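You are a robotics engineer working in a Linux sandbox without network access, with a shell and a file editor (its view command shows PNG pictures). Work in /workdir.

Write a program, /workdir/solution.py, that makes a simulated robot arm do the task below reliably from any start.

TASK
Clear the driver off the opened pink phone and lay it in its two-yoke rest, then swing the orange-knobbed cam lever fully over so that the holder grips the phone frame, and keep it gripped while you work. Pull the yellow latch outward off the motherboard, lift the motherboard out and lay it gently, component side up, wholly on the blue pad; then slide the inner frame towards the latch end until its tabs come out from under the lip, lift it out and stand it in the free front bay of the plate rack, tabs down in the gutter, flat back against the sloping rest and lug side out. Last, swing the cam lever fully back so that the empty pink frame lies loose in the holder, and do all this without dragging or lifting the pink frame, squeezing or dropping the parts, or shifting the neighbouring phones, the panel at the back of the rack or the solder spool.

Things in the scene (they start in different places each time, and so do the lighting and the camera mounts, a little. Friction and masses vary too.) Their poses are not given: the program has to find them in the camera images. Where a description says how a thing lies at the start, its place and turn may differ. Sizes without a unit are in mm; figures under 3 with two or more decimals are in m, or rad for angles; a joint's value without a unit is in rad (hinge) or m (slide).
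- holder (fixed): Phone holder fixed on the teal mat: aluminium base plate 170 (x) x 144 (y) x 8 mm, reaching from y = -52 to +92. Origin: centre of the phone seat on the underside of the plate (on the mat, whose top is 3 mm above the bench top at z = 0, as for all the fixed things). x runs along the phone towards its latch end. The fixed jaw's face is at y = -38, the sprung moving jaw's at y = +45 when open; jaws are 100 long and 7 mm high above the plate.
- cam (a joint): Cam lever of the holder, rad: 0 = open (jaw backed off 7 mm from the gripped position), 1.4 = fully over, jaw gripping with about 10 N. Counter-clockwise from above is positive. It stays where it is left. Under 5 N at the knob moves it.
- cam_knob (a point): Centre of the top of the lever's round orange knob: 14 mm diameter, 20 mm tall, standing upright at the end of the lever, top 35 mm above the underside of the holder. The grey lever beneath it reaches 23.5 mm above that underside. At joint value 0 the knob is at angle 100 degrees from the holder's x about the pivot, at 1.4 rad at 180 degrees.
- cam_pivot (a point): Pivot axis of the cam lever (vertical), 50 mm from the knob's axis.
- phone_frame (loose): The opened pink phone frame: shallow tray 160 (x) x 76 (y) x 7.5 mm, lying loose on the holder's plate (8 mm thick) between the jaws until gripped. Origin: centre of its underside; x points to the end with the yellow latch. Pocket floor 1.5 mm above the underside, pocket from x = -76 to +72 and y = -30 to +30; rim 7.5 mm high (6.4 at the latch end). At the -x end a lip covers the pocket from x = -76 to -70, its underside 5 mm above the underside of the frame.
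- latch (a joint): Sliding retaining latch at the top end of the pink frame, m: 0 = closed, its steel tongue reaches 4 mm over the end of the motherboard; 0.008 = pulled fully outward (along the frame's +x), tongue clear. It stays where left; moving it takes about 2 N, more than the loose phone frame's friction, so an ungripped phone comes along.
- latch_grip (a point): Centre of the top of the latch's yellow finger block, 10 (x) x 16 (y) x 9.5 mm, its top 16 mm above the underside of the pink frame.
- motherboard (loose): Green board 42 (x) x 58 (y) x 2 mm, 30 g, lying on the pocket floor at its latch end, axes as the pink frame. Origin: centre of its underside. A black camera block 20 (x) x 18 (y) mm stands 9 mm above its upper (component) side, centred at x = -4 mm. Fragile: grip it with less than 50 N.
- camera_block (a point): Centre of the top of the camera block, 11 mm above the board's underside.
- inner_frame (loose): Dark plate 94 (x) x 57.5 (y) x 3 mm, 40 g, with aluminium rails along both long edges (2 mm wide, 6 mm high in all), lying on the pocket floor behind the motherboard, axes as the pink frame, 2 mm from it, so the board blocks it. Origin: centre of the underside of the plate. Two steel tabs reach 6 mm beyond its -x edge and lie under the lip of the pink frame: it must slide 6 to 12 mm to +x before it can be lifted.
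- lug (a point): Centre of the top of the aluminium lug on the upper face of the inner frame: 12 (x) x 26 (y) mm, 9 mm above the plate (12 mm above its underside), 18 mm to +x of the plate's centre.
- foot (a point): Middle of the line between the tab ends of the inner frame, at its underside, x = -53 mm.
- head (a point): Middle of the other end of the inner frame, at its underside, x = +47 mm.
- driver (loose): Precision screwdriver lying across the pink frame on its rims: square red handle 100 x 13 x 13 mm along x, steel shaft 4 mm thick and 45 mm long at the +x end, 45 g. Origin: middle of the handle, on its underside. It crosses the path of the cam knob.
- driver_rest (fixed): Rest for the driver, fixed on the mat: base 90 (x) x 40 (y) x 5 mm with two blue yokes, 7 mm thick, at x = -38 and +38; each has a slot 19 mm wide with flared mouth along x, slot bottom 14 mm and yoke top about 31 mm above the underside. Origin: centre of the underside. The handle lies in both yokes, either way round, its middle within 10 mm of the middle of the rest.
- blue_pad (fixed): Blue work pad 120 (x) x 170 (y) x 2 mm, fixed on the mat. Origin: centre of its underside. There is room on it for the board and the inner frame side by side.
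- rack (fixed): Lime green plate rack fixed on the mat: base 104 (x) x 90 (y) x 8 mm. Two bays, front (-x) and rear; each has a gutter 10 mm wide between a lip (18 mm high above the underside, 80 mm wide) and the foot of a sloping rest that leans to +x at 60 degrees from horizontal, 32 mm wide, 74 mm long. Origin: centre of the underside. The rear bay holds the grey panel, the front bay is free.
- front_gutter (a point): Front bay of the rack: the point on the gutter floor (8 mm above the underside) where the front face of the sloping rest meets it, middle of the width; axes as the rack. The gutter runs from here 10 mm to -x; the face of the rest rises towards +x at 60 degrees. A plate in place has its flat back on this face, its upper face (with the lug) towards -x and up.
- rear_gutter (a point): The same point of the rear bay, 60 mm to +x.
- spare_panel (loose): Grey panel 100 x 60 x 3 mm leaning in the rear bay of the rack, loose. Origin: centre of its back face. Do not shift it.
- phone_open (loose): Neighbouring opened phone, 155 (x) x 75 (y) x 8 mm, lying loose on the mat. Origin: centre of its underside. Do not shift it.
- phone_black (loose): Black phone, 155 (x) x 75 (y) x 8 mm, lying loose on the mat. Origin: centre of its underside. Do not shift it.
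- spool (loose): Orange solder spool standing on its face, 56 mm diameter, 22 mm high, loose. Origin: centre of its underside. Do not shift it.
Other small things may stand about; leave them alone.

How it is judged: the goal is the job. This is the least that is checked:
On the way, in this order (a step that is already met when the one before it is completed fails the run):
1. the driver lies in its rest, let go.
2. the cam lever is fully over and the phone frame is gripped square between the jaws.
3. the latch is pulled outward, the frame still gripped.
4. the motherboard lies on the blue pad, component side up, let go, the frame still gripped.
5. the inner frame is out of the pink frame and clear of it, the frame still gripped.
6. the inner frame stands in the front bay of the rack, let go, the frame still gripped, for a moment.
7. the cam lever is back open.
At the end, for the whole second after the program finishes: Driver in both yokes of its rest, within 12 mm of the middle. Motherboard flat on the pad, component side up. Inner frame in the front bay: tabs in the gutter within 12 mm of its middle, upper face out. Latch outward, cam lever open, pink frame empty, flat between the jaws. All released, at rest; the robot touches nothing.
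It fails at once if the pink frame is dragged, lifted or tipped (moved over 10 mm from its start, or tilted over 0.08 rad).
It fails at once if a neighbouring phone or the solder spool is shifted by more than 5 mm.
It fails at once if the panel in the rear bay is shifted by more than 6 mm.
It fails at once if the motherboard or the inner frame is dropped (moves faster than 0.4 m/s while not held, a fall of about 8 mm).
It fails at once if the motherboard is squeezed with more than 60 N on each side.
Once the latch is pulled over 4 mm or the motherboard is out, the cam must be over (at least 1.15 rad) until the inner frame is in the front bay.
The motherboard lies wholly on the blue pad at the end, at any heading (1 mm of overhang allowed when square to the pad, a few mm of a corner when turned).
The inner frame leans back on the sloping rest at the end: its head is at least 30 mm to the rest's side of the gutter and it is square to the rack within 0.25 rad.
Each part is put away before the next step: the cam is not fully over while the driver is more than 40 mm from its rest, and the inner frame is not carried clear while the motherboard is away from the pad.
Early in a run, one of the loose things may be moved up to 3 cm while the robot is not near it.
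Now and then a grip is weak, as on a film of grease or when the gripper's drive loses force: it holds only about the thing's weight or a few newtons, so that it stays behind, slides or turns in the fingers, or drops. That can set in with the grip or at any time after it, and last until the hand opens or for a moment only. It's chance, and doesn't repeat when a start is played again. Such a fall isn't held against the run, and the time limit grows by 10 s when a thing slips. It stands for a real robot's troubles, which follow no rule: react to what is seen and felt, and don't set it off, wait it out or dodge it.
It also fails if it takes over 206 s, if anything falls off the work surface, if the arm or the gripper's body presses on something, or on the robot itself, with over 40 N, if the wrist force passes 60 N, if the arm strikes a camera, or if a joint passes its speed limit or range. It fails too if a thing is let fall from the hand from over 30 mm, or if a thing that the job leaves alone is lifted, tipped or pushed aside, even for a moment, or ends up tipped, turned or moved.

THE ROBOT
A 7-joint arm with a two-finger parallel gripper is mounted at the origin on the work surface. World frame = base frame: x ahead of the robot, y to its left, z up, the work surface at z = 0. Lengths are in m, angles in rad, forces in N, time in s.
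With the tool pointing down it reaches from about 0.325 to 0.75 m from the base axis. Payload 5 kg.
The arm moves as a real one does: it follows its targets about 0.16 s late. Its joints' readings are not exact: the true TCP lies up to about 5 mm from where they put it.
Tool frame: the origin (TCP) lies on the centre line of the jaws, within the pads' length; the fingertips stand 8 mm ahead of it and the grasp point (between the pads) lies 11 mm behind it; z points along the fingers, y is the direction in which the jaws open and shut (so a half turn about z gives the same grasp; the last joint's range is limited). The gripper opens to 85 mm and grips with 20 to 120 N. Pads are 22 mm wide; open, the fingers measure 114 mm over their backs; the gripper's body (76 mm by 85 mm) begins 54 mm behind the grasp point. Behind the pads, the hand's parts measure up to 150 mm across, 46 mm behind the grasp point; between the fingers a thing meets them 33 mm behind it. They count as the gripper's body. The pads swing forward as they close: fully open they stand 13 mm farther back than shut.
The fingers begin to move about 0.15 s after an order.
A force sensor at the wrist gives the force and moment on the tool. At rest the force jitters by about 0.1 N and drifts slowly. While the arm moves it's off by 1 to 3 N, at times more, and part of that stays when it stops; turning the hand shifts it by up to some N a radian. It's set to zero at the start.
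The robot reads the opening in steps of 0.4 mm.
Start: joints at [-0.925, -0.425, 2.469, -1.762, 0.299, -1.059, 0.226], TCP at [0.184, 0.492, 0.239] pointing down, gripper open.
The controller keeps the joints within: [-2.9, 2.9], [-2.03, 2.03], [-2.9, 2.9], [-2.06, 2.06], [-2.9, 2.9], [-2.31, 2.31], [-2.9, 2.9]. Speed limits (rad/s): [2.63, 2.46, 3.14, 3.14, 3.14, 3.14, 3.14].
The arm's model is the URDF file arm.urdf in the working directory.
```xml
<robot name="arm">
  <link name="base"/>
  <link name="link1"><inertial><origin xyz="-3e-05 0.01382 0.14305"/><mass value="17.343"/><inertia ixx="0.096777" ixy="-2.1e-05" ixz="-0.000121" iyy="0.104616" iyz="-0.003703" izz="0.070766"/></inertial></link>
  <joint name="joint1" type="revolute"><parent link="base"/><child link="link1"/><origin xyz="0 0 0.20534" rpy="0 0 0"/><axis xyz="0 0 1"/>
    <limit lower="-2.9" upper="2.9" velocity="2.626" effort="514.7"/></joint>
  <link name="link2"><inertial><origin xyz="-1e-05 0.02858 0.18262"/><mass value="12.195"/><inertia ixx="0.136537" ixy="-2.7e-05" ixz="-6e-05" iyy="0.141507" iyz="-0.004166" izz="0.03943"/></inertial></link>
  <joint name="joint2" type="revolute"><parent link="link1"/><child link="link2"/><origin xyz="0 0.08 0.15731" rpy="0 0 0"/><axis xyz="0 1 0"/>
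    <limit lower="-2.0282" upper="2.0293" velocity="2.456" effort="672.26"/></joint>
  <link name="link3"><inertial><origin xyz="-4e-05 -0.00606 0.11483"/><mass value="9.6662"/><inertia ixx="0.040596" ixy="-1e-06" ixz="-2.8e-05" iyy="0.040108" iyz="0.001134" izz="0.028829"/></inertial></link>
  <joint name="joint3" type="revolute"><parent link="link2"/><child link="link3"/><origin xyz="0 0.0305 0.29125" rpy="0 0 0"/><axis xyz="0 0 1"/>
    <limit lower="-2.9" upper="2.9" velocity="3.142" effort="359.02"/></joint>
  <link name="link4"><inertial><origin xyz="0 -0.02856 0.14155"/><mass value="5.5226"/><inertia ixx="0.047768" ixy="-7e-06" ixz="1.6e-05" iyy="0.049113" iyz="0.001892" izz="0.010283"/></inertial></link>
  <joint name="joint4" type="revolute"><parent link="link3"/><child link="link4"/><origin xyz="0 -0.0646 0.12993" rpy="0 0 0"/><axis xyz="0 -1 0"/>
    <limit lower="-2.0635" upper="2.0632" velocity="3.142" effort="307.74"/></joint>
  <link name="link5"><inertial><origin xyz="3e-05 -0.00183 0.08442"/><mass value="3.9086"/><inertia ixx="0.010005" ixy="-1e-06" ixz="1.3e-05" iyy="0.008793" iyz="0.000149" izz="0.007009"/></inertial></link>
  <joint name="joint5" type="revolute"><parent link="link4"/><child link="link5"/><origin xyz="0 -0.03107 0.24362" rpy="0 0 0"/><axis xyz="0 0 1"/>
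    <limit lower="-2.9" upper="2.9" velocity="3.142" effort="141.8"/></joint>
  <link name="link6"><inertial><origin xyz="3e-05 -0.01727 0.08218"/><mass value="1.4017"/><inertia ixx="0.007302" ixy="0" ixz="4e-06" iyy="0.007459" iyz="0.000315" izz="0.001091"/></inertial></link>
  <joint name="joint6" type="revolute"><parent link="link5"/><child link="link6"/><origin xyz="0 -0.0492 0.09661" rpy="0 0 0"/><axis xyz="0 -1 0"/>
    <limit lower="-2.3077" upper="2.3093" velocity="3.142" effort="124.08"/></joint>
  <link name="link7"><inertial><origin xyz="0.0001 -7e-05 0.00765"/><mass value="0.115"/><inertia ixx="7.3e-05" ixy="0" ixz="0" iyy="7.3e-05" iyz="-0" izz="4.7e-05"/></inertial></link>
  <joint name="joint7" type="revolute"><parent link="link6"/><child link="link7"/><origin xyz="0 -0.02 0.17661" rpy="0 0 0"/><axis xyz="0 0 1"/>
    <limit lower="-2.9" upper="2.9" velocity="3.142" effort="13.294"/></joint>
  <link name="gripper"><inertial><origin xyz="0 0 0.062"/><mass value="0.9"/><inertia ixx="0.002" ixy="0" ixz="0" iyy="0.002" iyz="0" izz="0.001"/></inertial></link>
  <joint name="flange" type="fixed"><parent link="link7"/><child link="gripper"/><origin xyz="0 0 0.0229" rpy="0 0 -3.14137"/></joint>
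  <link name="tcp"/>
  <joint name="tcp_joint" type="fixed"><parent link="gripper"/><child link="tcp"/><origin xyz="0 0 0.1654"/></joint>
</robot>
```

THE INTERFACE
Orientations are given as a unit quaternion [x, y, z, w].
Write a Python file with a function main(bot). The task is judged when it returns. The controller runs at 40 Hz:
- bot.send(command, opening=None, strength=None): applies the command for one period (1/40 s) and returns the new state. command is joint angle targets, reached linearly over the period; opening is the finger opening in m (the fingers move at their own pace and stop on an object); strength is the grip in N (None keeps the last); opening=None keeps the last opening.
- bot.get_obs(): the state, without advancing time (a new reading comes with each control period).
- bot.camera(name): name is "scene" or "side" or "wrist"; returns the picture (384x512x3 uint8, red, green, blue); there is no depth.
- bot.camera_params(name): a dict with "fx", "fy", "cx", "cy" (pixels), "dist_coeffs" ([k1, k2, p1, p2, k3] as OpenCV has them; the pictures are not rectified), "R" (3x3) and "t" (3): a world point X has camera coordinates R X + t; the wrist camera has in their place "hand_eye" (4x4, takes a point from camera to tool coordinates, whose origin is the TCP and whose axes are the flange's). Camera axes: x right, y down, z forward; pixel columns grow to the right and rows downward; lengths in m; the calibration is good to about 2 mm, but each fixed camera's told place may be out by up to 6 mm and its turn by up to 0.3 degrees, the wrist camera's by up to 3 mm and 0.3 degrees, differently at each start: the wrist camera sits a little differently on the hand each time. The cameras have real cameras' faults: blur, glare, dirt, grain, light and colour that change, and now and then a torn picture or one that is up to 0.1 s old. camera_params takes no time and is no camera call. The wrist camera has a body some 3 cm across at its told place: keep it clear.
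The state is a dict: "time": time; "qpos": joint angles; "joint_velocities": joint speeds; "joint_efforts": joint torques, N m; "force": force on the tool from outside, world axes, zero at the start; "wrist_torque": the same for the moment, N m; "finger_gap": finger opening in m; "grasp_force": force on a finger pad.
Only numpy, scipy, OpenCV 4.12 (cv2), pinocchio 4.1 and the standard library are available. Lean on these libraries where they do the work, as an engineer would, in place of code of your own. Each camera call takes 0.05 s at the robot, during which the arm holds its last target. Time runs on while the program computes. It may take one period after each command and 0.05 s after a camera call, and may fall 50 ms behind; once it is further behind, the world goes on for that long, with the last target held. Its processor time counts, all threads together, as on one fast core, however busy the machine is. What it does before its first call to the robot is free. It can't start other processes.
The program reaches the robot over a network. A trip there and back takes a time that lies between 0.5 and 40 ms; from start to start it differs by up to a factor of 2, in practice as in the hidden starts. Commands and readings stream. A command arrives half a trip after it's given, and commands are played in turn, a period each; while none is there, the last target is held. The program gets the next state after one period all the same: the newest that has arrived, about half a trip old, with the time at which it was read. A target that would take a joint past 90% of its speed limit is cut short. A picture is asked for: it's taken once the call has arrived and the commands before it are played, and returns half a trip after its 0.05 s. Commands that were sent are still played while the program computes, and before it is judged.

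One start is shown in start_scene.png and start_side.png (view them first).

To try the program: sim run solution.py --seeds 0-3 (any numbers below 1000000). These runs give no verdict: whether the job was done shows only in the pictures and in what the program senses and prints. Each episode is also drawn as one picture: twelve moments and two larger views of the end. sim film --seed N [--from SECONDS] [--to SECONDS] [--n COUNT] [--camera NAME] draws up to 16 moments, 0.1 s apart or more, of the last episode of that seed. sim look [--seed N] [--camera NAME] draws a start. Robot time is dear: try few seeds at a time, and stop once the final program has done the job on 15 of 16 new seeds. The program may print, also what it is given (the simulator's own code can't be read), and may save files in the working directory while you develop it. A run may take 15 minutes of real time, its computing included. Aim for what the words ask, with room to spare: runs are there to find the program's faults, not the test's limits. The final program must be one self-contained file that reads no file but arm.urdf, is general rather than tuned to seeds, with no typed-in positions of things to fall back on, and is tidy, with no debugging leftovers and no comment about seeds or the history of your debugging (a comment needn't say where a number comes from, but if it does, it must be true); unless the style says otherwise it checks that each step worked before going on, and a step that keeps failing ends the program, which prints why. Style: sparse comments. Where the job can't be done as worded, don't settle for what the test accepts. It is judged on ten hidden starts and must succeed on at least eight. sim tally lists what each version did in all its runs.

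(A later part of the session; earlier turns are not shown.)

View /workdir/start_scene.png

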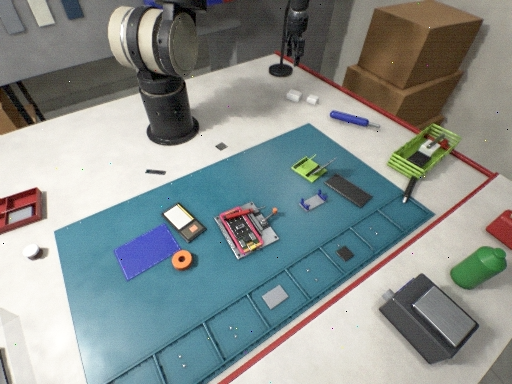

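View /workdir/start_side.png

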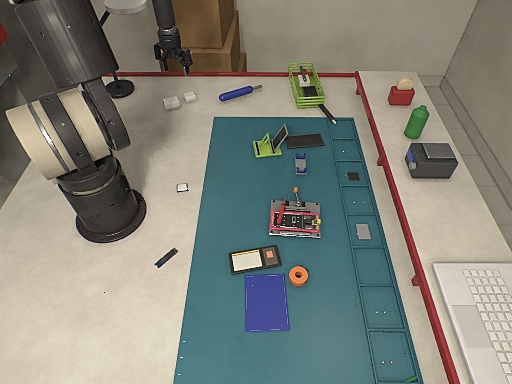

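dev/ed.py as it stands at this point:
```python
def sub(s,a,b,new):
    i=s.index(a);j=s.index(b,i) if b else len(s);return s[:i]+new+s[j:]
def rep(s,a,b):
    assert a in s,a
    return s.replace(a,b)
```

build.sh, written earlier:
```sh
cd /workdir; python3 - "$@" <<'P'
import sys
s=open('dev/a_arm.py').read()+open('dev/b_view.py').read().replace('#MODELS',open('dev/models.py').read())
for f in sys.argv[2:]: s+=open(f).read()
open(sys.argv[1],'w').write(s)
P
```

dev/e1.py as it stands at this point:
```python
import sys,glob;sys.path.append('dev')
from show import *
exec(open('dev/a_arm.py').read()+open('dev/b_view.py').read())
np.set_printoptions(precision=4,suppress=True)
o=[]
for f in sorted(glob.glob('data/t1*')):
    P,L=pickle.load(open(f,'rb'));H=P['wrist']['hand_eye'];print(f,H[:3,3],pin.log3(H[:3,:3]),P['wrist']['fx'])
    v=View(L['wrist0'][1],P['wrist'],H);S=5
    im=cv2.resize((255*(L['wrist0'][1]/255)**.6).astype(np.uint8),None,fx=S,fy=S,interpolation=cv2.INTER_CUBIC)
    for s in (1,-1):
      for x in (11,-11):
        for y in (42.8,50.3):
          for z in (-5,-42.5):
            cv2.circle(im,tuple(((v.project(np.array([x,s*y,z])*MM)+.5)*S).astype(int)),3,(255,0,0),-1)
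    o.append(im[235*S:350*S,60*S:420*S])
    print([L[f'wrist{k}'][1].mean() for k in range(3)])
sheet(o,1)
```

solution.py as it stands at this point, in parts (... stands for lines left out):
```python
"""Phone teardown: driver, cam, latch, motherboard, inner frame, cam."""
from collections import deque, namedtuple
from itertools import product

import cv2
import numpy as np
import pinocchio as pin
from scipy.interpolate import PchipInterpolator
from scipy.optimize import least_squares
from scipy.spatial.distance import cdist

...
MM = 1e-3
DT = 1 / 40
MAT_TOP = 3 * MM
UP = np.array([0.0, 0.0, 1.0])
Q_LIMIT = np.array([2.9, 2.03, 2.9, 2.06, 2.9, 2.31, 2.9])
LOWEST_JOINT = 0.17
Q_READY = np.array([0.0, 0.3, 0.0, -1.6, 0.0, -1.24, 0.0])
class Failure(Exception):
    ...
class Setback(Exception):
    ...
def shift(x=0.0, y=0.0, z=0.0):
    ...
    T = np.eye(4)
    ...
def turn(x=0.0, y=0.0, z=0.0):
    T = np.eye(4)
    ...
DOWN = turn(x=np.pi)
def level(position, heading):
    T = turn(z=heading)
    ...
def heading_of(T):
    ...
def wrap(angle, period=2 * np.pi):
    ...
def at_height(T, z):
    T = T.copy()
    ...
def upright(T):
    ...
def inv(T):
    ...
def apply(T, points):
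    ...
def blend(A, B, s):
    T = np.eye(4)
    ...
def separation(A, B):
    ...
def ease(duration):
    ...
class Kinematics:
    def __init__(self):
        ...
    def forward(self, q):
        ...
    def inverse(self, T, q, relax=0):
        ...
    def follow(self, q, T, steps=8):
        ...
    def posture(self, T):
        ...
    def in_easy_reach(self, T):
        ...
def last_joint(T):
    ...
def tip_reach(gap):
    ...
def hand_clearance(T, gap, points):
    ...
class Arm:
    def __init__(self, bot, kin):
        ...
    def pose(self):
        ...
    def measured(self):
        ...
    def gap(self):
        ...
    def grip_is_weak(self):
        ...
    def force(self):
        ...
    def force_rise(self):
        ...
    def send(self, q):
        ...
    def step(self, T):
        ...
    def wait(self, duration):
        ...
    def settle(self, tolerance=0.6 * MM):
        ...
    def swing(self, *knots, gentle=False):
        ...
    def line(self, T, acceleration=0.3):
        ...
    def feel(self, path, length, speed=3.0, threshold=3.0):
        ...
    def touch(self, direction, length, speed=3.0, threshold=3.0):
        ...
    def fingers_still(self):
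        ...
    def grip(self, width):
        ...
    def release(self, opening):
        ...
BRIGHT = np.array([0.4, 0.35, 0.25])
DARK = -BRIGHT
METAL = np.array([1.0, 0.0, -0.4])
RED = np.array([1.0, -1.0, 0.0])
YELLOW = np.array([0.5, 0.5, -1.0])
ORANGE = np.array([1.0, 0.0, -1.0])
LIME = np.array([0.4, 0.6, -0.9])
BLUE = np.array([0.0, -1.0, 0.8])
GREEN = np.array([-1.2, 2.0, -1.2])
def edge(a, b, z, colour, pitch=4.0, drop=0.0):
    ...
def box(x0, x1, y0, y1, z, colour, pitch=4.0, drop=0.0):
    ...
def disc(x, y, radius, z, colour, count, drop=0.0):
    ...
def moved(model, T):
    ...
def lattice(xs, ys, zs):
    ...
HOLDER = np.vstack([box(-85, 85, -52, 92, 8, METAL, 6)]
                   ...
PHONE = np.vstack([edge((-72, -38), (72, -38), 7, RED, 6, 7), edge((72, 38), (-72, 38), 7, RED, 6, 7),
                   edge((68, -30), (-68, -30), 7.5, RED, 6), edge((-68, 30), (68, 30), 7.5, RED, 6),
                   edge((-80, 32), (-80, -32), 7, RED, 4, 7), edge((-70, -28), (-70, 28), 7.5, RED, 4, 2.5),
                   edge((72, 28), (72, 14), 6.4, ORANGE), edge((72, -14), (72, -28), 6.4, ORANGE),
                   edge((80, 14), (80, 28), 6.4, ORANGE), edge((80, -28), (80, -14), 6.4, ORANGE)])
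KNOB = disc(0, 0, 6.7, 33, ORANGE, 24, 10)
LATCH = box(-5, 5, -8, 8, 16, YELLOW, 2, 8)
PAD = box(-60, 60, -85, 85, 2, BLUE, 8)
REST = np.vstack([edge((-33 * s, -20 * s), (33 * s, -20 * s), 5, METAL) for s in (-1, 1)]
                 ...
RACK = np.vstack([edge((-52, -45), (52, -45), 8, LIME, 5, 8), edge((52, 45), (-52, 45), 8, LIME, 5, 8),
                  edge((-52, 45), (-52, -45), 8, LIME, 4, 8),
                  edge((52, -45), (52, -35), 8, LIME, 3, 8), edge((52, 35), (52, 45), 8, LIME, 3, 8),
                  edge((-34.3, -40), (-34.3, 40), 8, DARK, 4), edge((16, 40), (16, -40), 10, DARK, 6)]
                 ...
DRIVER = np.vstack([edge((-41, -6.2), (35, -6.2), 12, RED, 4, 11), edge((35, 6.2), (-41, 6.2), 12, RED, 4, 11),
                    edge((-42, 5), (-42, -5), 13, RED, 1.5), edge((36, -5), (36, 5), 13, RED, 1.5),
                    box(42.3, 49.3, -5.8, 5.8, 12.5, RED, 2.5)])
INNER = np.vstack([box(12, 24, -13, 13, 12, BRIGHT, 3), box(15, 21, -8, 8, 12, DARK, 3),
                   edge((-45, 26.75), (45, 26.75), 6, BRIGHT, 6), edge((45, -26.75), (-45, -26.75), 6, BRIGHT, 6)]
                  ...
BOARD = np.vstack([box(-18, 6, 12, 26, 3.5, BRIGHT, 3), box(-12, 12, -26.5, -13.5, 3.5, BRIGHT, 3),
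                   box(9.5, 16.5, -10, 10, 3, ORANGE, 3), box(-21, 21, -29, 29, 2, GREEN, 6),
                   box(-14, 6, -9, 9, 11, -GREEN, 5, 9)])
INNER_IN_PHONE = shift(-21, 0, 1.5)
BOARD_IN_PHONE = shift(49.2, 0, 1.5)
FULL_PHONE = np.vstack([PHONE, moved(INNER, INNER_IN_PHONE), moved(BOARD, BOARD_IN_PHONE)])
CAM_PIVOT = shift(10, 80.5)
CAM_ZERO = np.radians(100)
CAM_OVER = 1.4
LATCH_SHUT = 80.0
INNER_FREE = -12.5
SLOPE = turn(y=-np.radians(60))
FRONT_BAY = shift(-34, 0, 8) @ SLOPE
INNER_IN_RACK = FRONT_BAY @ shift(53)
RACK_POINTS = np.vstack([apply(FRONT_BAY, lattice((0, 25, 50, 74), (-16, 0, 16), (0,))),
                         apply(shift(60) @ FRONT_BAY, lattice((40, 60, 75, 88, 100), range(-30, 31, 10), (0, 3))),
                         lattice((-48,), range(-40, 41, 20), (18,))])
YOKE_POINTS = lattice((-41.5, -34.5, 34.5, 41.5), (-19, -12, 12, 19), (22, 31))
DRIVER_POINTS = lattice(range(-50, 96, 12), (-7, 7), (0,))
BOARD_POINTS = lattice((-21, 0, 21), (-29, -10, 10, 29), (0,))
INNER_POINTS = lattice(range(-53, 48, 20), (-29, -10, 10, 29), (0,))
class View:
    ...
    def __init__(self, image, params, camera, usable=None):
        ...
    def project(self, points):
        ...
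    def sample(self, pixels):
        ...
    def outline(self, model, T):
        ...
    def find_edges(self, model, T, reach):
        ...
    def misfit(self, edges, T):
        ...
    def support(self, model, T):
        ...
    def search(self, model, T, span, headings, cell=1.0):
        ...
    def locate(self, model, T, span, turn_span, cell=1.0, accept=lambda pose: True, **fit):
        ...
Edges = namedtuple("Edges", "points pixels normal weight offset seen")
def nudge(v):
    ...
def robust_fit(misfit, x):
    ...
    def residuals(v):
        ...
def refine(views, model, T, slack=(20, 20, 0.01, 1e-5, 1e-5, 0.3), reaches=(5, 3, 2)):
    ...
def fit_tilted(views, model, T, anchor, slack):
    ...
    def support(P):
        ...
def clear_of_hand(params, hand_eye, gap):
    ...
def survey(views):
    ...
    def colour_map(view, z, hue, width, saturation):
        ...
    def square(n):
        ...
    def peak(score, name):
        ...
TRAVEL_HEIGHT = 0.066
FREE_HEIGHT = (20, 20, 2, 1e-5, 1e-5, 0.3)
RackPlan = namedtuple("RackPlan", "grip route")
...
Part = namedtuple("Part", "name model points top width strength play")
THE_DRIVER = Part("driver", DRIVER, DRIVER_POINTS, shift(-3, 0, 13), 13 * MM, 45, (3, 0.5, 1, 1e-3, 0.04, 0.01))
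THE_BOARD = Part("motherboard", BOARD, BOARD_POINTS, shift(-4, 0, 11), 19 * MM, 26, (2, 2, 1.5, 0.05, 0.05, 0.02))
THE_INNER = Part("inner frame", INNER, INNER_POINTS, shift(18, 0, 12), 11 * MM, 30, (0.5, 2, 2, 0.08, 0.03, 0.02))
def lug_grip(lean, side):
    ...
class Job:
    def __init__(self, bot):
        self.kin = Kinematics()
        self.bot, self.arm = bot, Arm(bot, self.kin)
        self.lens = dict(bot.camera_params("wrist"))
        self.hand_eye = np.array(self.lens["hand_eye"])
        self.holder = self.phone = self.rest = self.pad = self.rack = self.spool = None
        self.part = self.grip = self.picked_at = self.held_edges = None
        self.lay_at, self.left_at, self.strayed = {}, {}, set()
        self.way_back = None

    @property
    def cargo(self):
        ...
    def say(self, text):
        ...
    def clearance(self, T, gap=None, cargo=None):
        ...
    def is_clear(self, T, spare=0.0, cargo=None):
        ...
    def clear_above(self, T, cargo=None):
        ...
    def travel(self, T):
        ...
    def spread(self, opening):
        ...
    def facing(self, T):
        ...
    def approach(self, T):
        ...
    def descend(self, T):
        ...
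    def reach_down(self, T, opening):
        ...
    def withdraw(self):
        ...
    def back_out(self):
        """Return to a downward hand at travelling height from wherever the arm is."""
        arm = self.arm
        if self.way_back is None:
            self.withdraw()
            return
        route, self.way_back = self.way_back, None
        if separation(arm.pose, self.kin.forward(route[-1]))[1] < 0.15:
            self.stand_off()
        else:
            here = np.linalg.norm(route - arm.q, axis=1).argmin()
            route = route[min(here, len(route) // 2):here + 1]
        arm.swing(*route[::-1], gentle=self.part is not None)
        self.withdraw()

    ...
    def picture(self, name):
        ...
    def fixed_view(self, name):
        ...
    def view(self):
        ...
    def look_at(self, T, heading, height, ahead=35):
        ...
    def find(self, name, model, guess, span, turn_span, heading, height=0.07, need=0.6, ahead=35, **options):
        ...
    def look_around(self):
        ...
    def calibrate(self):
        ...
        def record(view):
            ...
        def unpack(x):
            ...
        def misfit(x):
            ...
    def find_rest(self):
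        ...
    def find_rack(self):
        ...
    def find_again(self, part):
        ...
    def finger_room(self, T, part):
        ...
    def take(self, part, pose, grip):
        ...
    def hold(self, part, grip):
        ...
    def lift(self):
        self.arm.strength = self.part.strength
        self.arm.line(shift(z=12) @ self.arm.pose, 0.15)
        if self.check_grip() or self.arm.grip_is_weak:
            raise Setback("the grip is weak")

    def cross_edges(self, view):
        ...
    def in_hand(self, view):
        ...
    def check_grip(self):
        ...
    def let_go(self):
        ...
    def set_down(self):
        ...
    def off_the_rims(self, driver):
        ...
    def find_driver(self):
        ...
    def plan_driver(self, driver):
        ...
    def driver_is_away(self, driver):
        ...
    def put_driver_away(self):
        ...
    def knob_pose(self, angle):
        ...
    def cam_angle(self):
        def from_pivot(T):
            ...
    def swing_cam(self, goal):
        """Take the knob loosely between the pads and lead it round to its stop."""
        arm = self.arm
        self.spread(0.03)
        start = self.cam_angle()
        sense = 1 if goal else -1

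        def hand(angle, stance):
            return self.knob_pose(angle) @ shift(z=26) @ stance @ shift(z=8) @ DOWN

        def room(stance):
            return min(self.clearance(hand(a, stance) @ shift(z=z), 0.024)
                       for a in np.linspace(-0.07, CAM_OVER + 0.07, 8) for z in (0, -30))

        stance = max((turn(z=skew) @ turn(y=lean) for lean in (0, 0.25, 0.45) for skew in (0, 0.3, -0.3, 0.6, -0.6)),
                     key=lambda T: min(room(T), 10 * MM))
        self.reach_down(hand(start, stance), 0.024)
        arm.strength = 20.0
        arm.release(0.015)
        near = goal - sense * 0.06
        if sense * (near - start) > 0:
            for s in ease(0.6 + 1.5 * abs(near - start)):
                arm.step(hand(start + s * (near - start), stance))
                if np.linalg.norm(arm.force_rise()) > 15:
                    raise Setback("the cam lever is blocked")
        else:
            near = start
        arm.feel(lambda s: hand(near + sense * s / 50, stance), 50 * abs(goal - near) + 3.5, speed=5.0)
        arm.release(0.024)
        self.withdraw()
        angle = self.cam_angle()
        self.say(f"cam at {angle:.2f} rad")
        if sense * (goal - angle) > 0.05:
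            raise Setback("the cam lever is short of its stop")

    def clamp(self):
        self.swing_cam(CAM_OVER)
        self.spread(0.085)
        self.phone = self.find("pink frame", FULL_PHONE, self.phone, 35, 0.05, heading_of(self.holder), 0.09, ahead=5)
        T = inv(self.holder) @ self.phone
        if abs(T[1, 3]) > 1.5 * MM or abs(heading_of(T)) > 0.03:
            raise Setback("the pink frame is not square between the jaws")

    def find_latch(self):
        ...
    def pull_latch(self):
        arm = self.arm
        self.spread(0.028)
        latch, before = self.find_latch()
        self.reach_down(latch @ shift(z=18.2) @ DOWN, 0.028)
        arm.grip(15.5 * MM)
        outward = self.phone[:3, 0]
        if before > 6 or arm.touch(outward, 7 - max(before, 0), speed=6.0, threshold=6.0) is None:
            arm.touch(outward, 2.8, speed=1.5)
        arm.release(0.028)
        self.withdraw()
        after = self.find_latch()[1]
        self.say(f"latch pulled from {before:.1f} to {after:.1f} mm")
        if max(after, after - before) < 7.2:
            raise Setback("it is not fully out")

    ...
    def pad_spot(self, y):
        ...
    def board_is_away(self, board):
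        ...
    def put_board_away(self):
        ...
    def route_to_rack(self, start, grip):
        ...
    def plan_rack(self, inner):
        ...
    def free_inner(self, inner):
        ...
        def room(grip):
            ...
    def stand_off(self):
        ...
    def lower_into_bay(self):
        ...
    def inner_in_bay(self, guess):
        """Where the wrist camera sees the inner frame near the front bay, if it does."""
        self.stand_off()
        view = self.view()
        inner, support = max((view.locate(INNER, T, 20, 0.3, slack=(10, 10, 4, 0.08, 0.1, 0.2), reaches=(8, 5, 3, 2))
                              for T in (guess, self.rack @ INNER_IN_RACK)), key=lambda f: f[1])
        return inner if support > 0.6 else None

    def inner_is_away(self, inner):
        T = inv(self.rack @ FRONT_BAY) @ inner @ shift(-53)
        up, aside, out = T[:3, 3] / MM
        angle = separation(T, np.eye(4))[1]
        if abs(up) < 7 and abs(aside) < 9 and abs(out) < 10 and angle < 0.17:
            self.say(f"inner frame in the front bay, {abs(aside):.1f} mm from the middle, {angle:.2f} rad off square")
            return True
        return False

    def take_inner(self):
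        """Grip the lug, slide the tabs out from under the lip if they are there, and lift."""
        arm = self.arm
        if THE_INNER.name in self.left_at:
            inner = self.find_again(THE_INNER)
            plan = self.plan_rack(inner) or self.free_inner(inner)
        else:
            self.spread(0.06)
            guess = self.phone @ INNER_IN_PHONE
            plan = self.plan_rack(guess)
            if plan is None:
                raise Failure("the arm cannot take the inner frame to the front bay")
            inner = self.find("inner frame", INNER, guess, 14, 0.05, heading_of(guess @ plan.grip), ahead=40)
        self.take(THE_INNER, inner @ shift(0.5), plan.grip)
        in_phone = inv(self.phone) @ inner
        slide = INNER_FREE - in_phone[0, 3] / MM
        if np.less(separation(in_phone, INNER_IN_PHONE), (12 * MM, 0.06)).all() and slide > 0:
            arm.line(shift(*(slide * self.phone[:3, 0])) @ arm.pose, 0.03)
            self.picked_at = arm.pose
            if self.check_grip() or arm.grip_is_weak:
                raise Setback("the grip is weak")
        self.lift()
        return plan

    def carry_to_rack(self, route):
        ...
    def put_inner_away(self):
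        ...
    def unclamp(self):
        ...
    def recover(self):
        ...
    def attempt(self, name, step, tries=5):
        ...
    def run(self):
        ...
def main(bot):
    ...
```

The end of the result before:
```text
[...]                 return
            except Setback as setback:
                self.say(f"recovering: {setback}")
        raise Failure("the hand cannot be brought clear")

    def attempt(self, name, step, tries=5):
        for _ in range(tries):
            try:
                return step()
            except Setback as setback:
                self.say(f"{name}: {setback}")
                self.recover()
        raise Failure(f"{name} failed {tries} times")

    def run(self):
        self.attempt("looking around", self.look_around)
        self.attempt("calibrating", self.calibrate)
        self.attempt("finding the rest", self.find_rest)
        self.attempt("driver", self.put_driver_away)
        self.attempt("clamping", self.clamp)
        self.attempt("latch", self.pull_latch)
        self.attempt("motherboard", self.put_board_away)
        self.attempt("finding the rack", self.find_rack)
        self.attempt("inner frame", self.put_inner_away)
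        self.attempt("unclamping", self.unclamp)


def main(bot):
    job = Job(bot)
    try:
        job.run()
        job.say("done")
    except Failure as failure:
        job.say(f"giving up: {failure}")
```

```bash
cd /workdir; python3 - <<'E'
import sys,re;sys.path.append('dev')
from ed import *
s=open('dev/c_job.py').read()
s=rep(s,"abs(T[1, 3]) > 1.5 * MM","abs(T[1, 3]) > 2.5 * MM")
s=rep(s,"sense * (goal - angle) > 0.05","sense * (goal - angle) > 0.04")
s=rep(s,"        latch, before = self.find_latch()\n","        latch, before = self.find_latch()\n        self.latch_shut = min(self.latch_shut, before)\n")
s=rep(s,"if max(after, after - before) < 7.2:","if after - self.latch_shut < 7.2:")
s=rep(s,"        self.way_back = None\n\n    @property","        self.way_back = None\n        self.latch_shut = 0.0\n\n    @property")
s=rep(s,'''        if self.check_grip() or self.arm.grip_is_weak:
            raise Setback("the grip is weak")
''','''        self.require_firm_grip()

    def require_firm_grip(self):
        # Glare can look like a slip every time, so the picture alone stops only the first try.
        if (self.check_grip() and self.part.name not in self.left_at) or self.arm.grip_is_weak:
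            raise Setback("the grip is weak")
''')
s=rep(s,'''            if self.check_grip() or arm.grip_is_weak:
                raise Setback("the grip is weak")
''','''            self.require_firm_grip()
''')
s=sub(s,"        self.stand_off()\n        view = self.view()","    def inner_is_away",'''        arm, seat = self.arm, self.rack @ INNER_IN_RACK
        self.stand_off()
        start = arm.pose
        for step in ((0, 0, 0), (10, 35, 10), (10, -35, 10), (40, 0, 10)):
            hand = shift(*(seat[:3, :3] @ step)) @ start
            if self.kin.follow(arm.q, hand, 4) is None:
                continue
            arm.line(hand)
            view = self.view()
            inner, support = max((view.locate(INNER, T, 20, 0.3, slack=(10, 10, 4, 0.08, 0.1, 0.2),
                                              reaches=(8, 5, 3, 2)) for T in (guess, seat)), key=lambda f: f[1])
            if support > 0.6:
                return inner
        return None

''')
open('dev/c_job.py','w').write(s)
s=open('dev/a_arm.py').read()
s=rep(s,'"""Phone teardown: driver, cam, latch, motherboard, inner frame, cam."""','''"""Phone teardown: driver, cam, latch, motherboard, inner frame, cam.

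Things are found by fitting edge models to wrist-camera pictures and set down by touch.
Poses are 4x4 matrices in m; dimensions and short travels are written in mm.
"""''')
open('dev/a_arm.py','w').write(s)
E
sh dev/build.sh solution.py dev/c_job.py; python3 dev/dry.py 24 | tail -1;  sim run solution.py --seeds 200-205 | tee dev/f1.txt | grep -v drawn | sed 's/peaks (.*limit)/peaks/'
```

```text
fails 0 vmax 1.9 t [78. 84.]
seed 200: ran (120.91 s, 1.41 s of it while the program computed)
  peaks: {'wrist_N': 17.37, 'joint_speed': 0.59}
  printed:
      36.9 s  driver in its rest, 0.6 mm from the middle
      50.0 s  cam at 1.43 rad
      62.1 s  latch pulled from -0.2 to 8.2 mm
      78.4 s  motherboard on the pad, 26 mm inside its edge
     103.5 s  inner frame in the front bay, 1.6 mm from the middle, 0.02 rad off square
     119.4 s  cam at -0.04 rad
     119.4 s  done
seed 201: ran (125.85 s, 1.08 s of it while the program computed)
  peaks: {'wrist_N': 19.17, 'joint_speed': 0.62}
  printed:
      43.2 s  driver in its rest, 0.5 mm from the middle
      57.9 s  cam at 1.42 rad
      70.6 s  latch pulled from -0.3 to 8.2 mm
      86.3 s  motherboard on the pad, 26 mm inside its edge
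     109.4 s  inner frame in the front bay, 0.1 mm from the middle, 0.03 rad off square
     124.4 s  cam at -0.04 rad
     124.4 s  done
seed 202: ran (128.33 s, 1.43 s of it while the program computed)
  peaks: {'wrist_N': 16.91, 'joint_speed': 0.59}
  printed:
      38.0 s  driver in its rest, 0.3 mm from the middle
      51.6 s  cam at 1.41 rad
      63.8 s  latch pulled from -0.4 to 8.1 mm
      80.0 s  motherboard on the pad, 26 mm inside its edge
      88.2 s  inner frame: the grip is weak
     110.8 s  inner frame in the front bay, 1.9 mm from the middle, 0.04 rad off square
     126.8 s  cam at -0.04 rad
     126.8 s  done
seed 203: ran (124.18 s, 1.12 s of it while the program computed)
  peaks: {'wrist_N': 18.32, 'joint_speed': 0.59}
  printed:
      37.0 s  driver in its rest, 0.4 mm from the middle
      50.5 s  cam at 1.41 rad
      63.5 s  latch pulled from -0.7 to 7.6 mm
      80.2 s  motherboard on the pad, 26 mm inside its edge
     106.9 s  inner frame in the front bay, 2.3 mm from the middle, 0.03 rad off square
     122.7 s  cam at -0.06 rad
     122.7 s  done
seed 204: ran (122.42 s, 1.29 s of it while the program computed)
  peaks: {'wrist_N': 15.21, 'joint_speed': 0.59}
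  printed:
      40.2 s  driver in its rest, 0.5 mm from the middle
      51.9 s  cam at 1.42 rad
      63.9 s  latch pulled from -0.2 to 8.7 mm
      80.0 s  motherboard on the pad, 26 mm inside its edge
     105.9 s  inner frame in the front bay, 1.3 mm from the middle, 0.02 rad off square
     120.9 s  cam at -0.04 rad
     120.9 s  done
seed 205: ran (119.59 s, 1.03 s of it while the program computed)
  peaks: {'wrist_N': 19.35, 'joint_speed': 0.59}
  printed:
      38.1 s  driver in its rest, 0.1 mm from the middle
      50.8 s  cam at 1.42 rad
      63.1 s  latch pulled from -0.3 to 8.3 mm
      79.1 s  motherboard on the pad, 26 mm inside its edge
     102.9 s  inner frame in the front bay, 1.5 mm from the middle, 0.04 rad off square
     118.1 s  cam at -0.04 rad
     118.1 s  done
6 run
```

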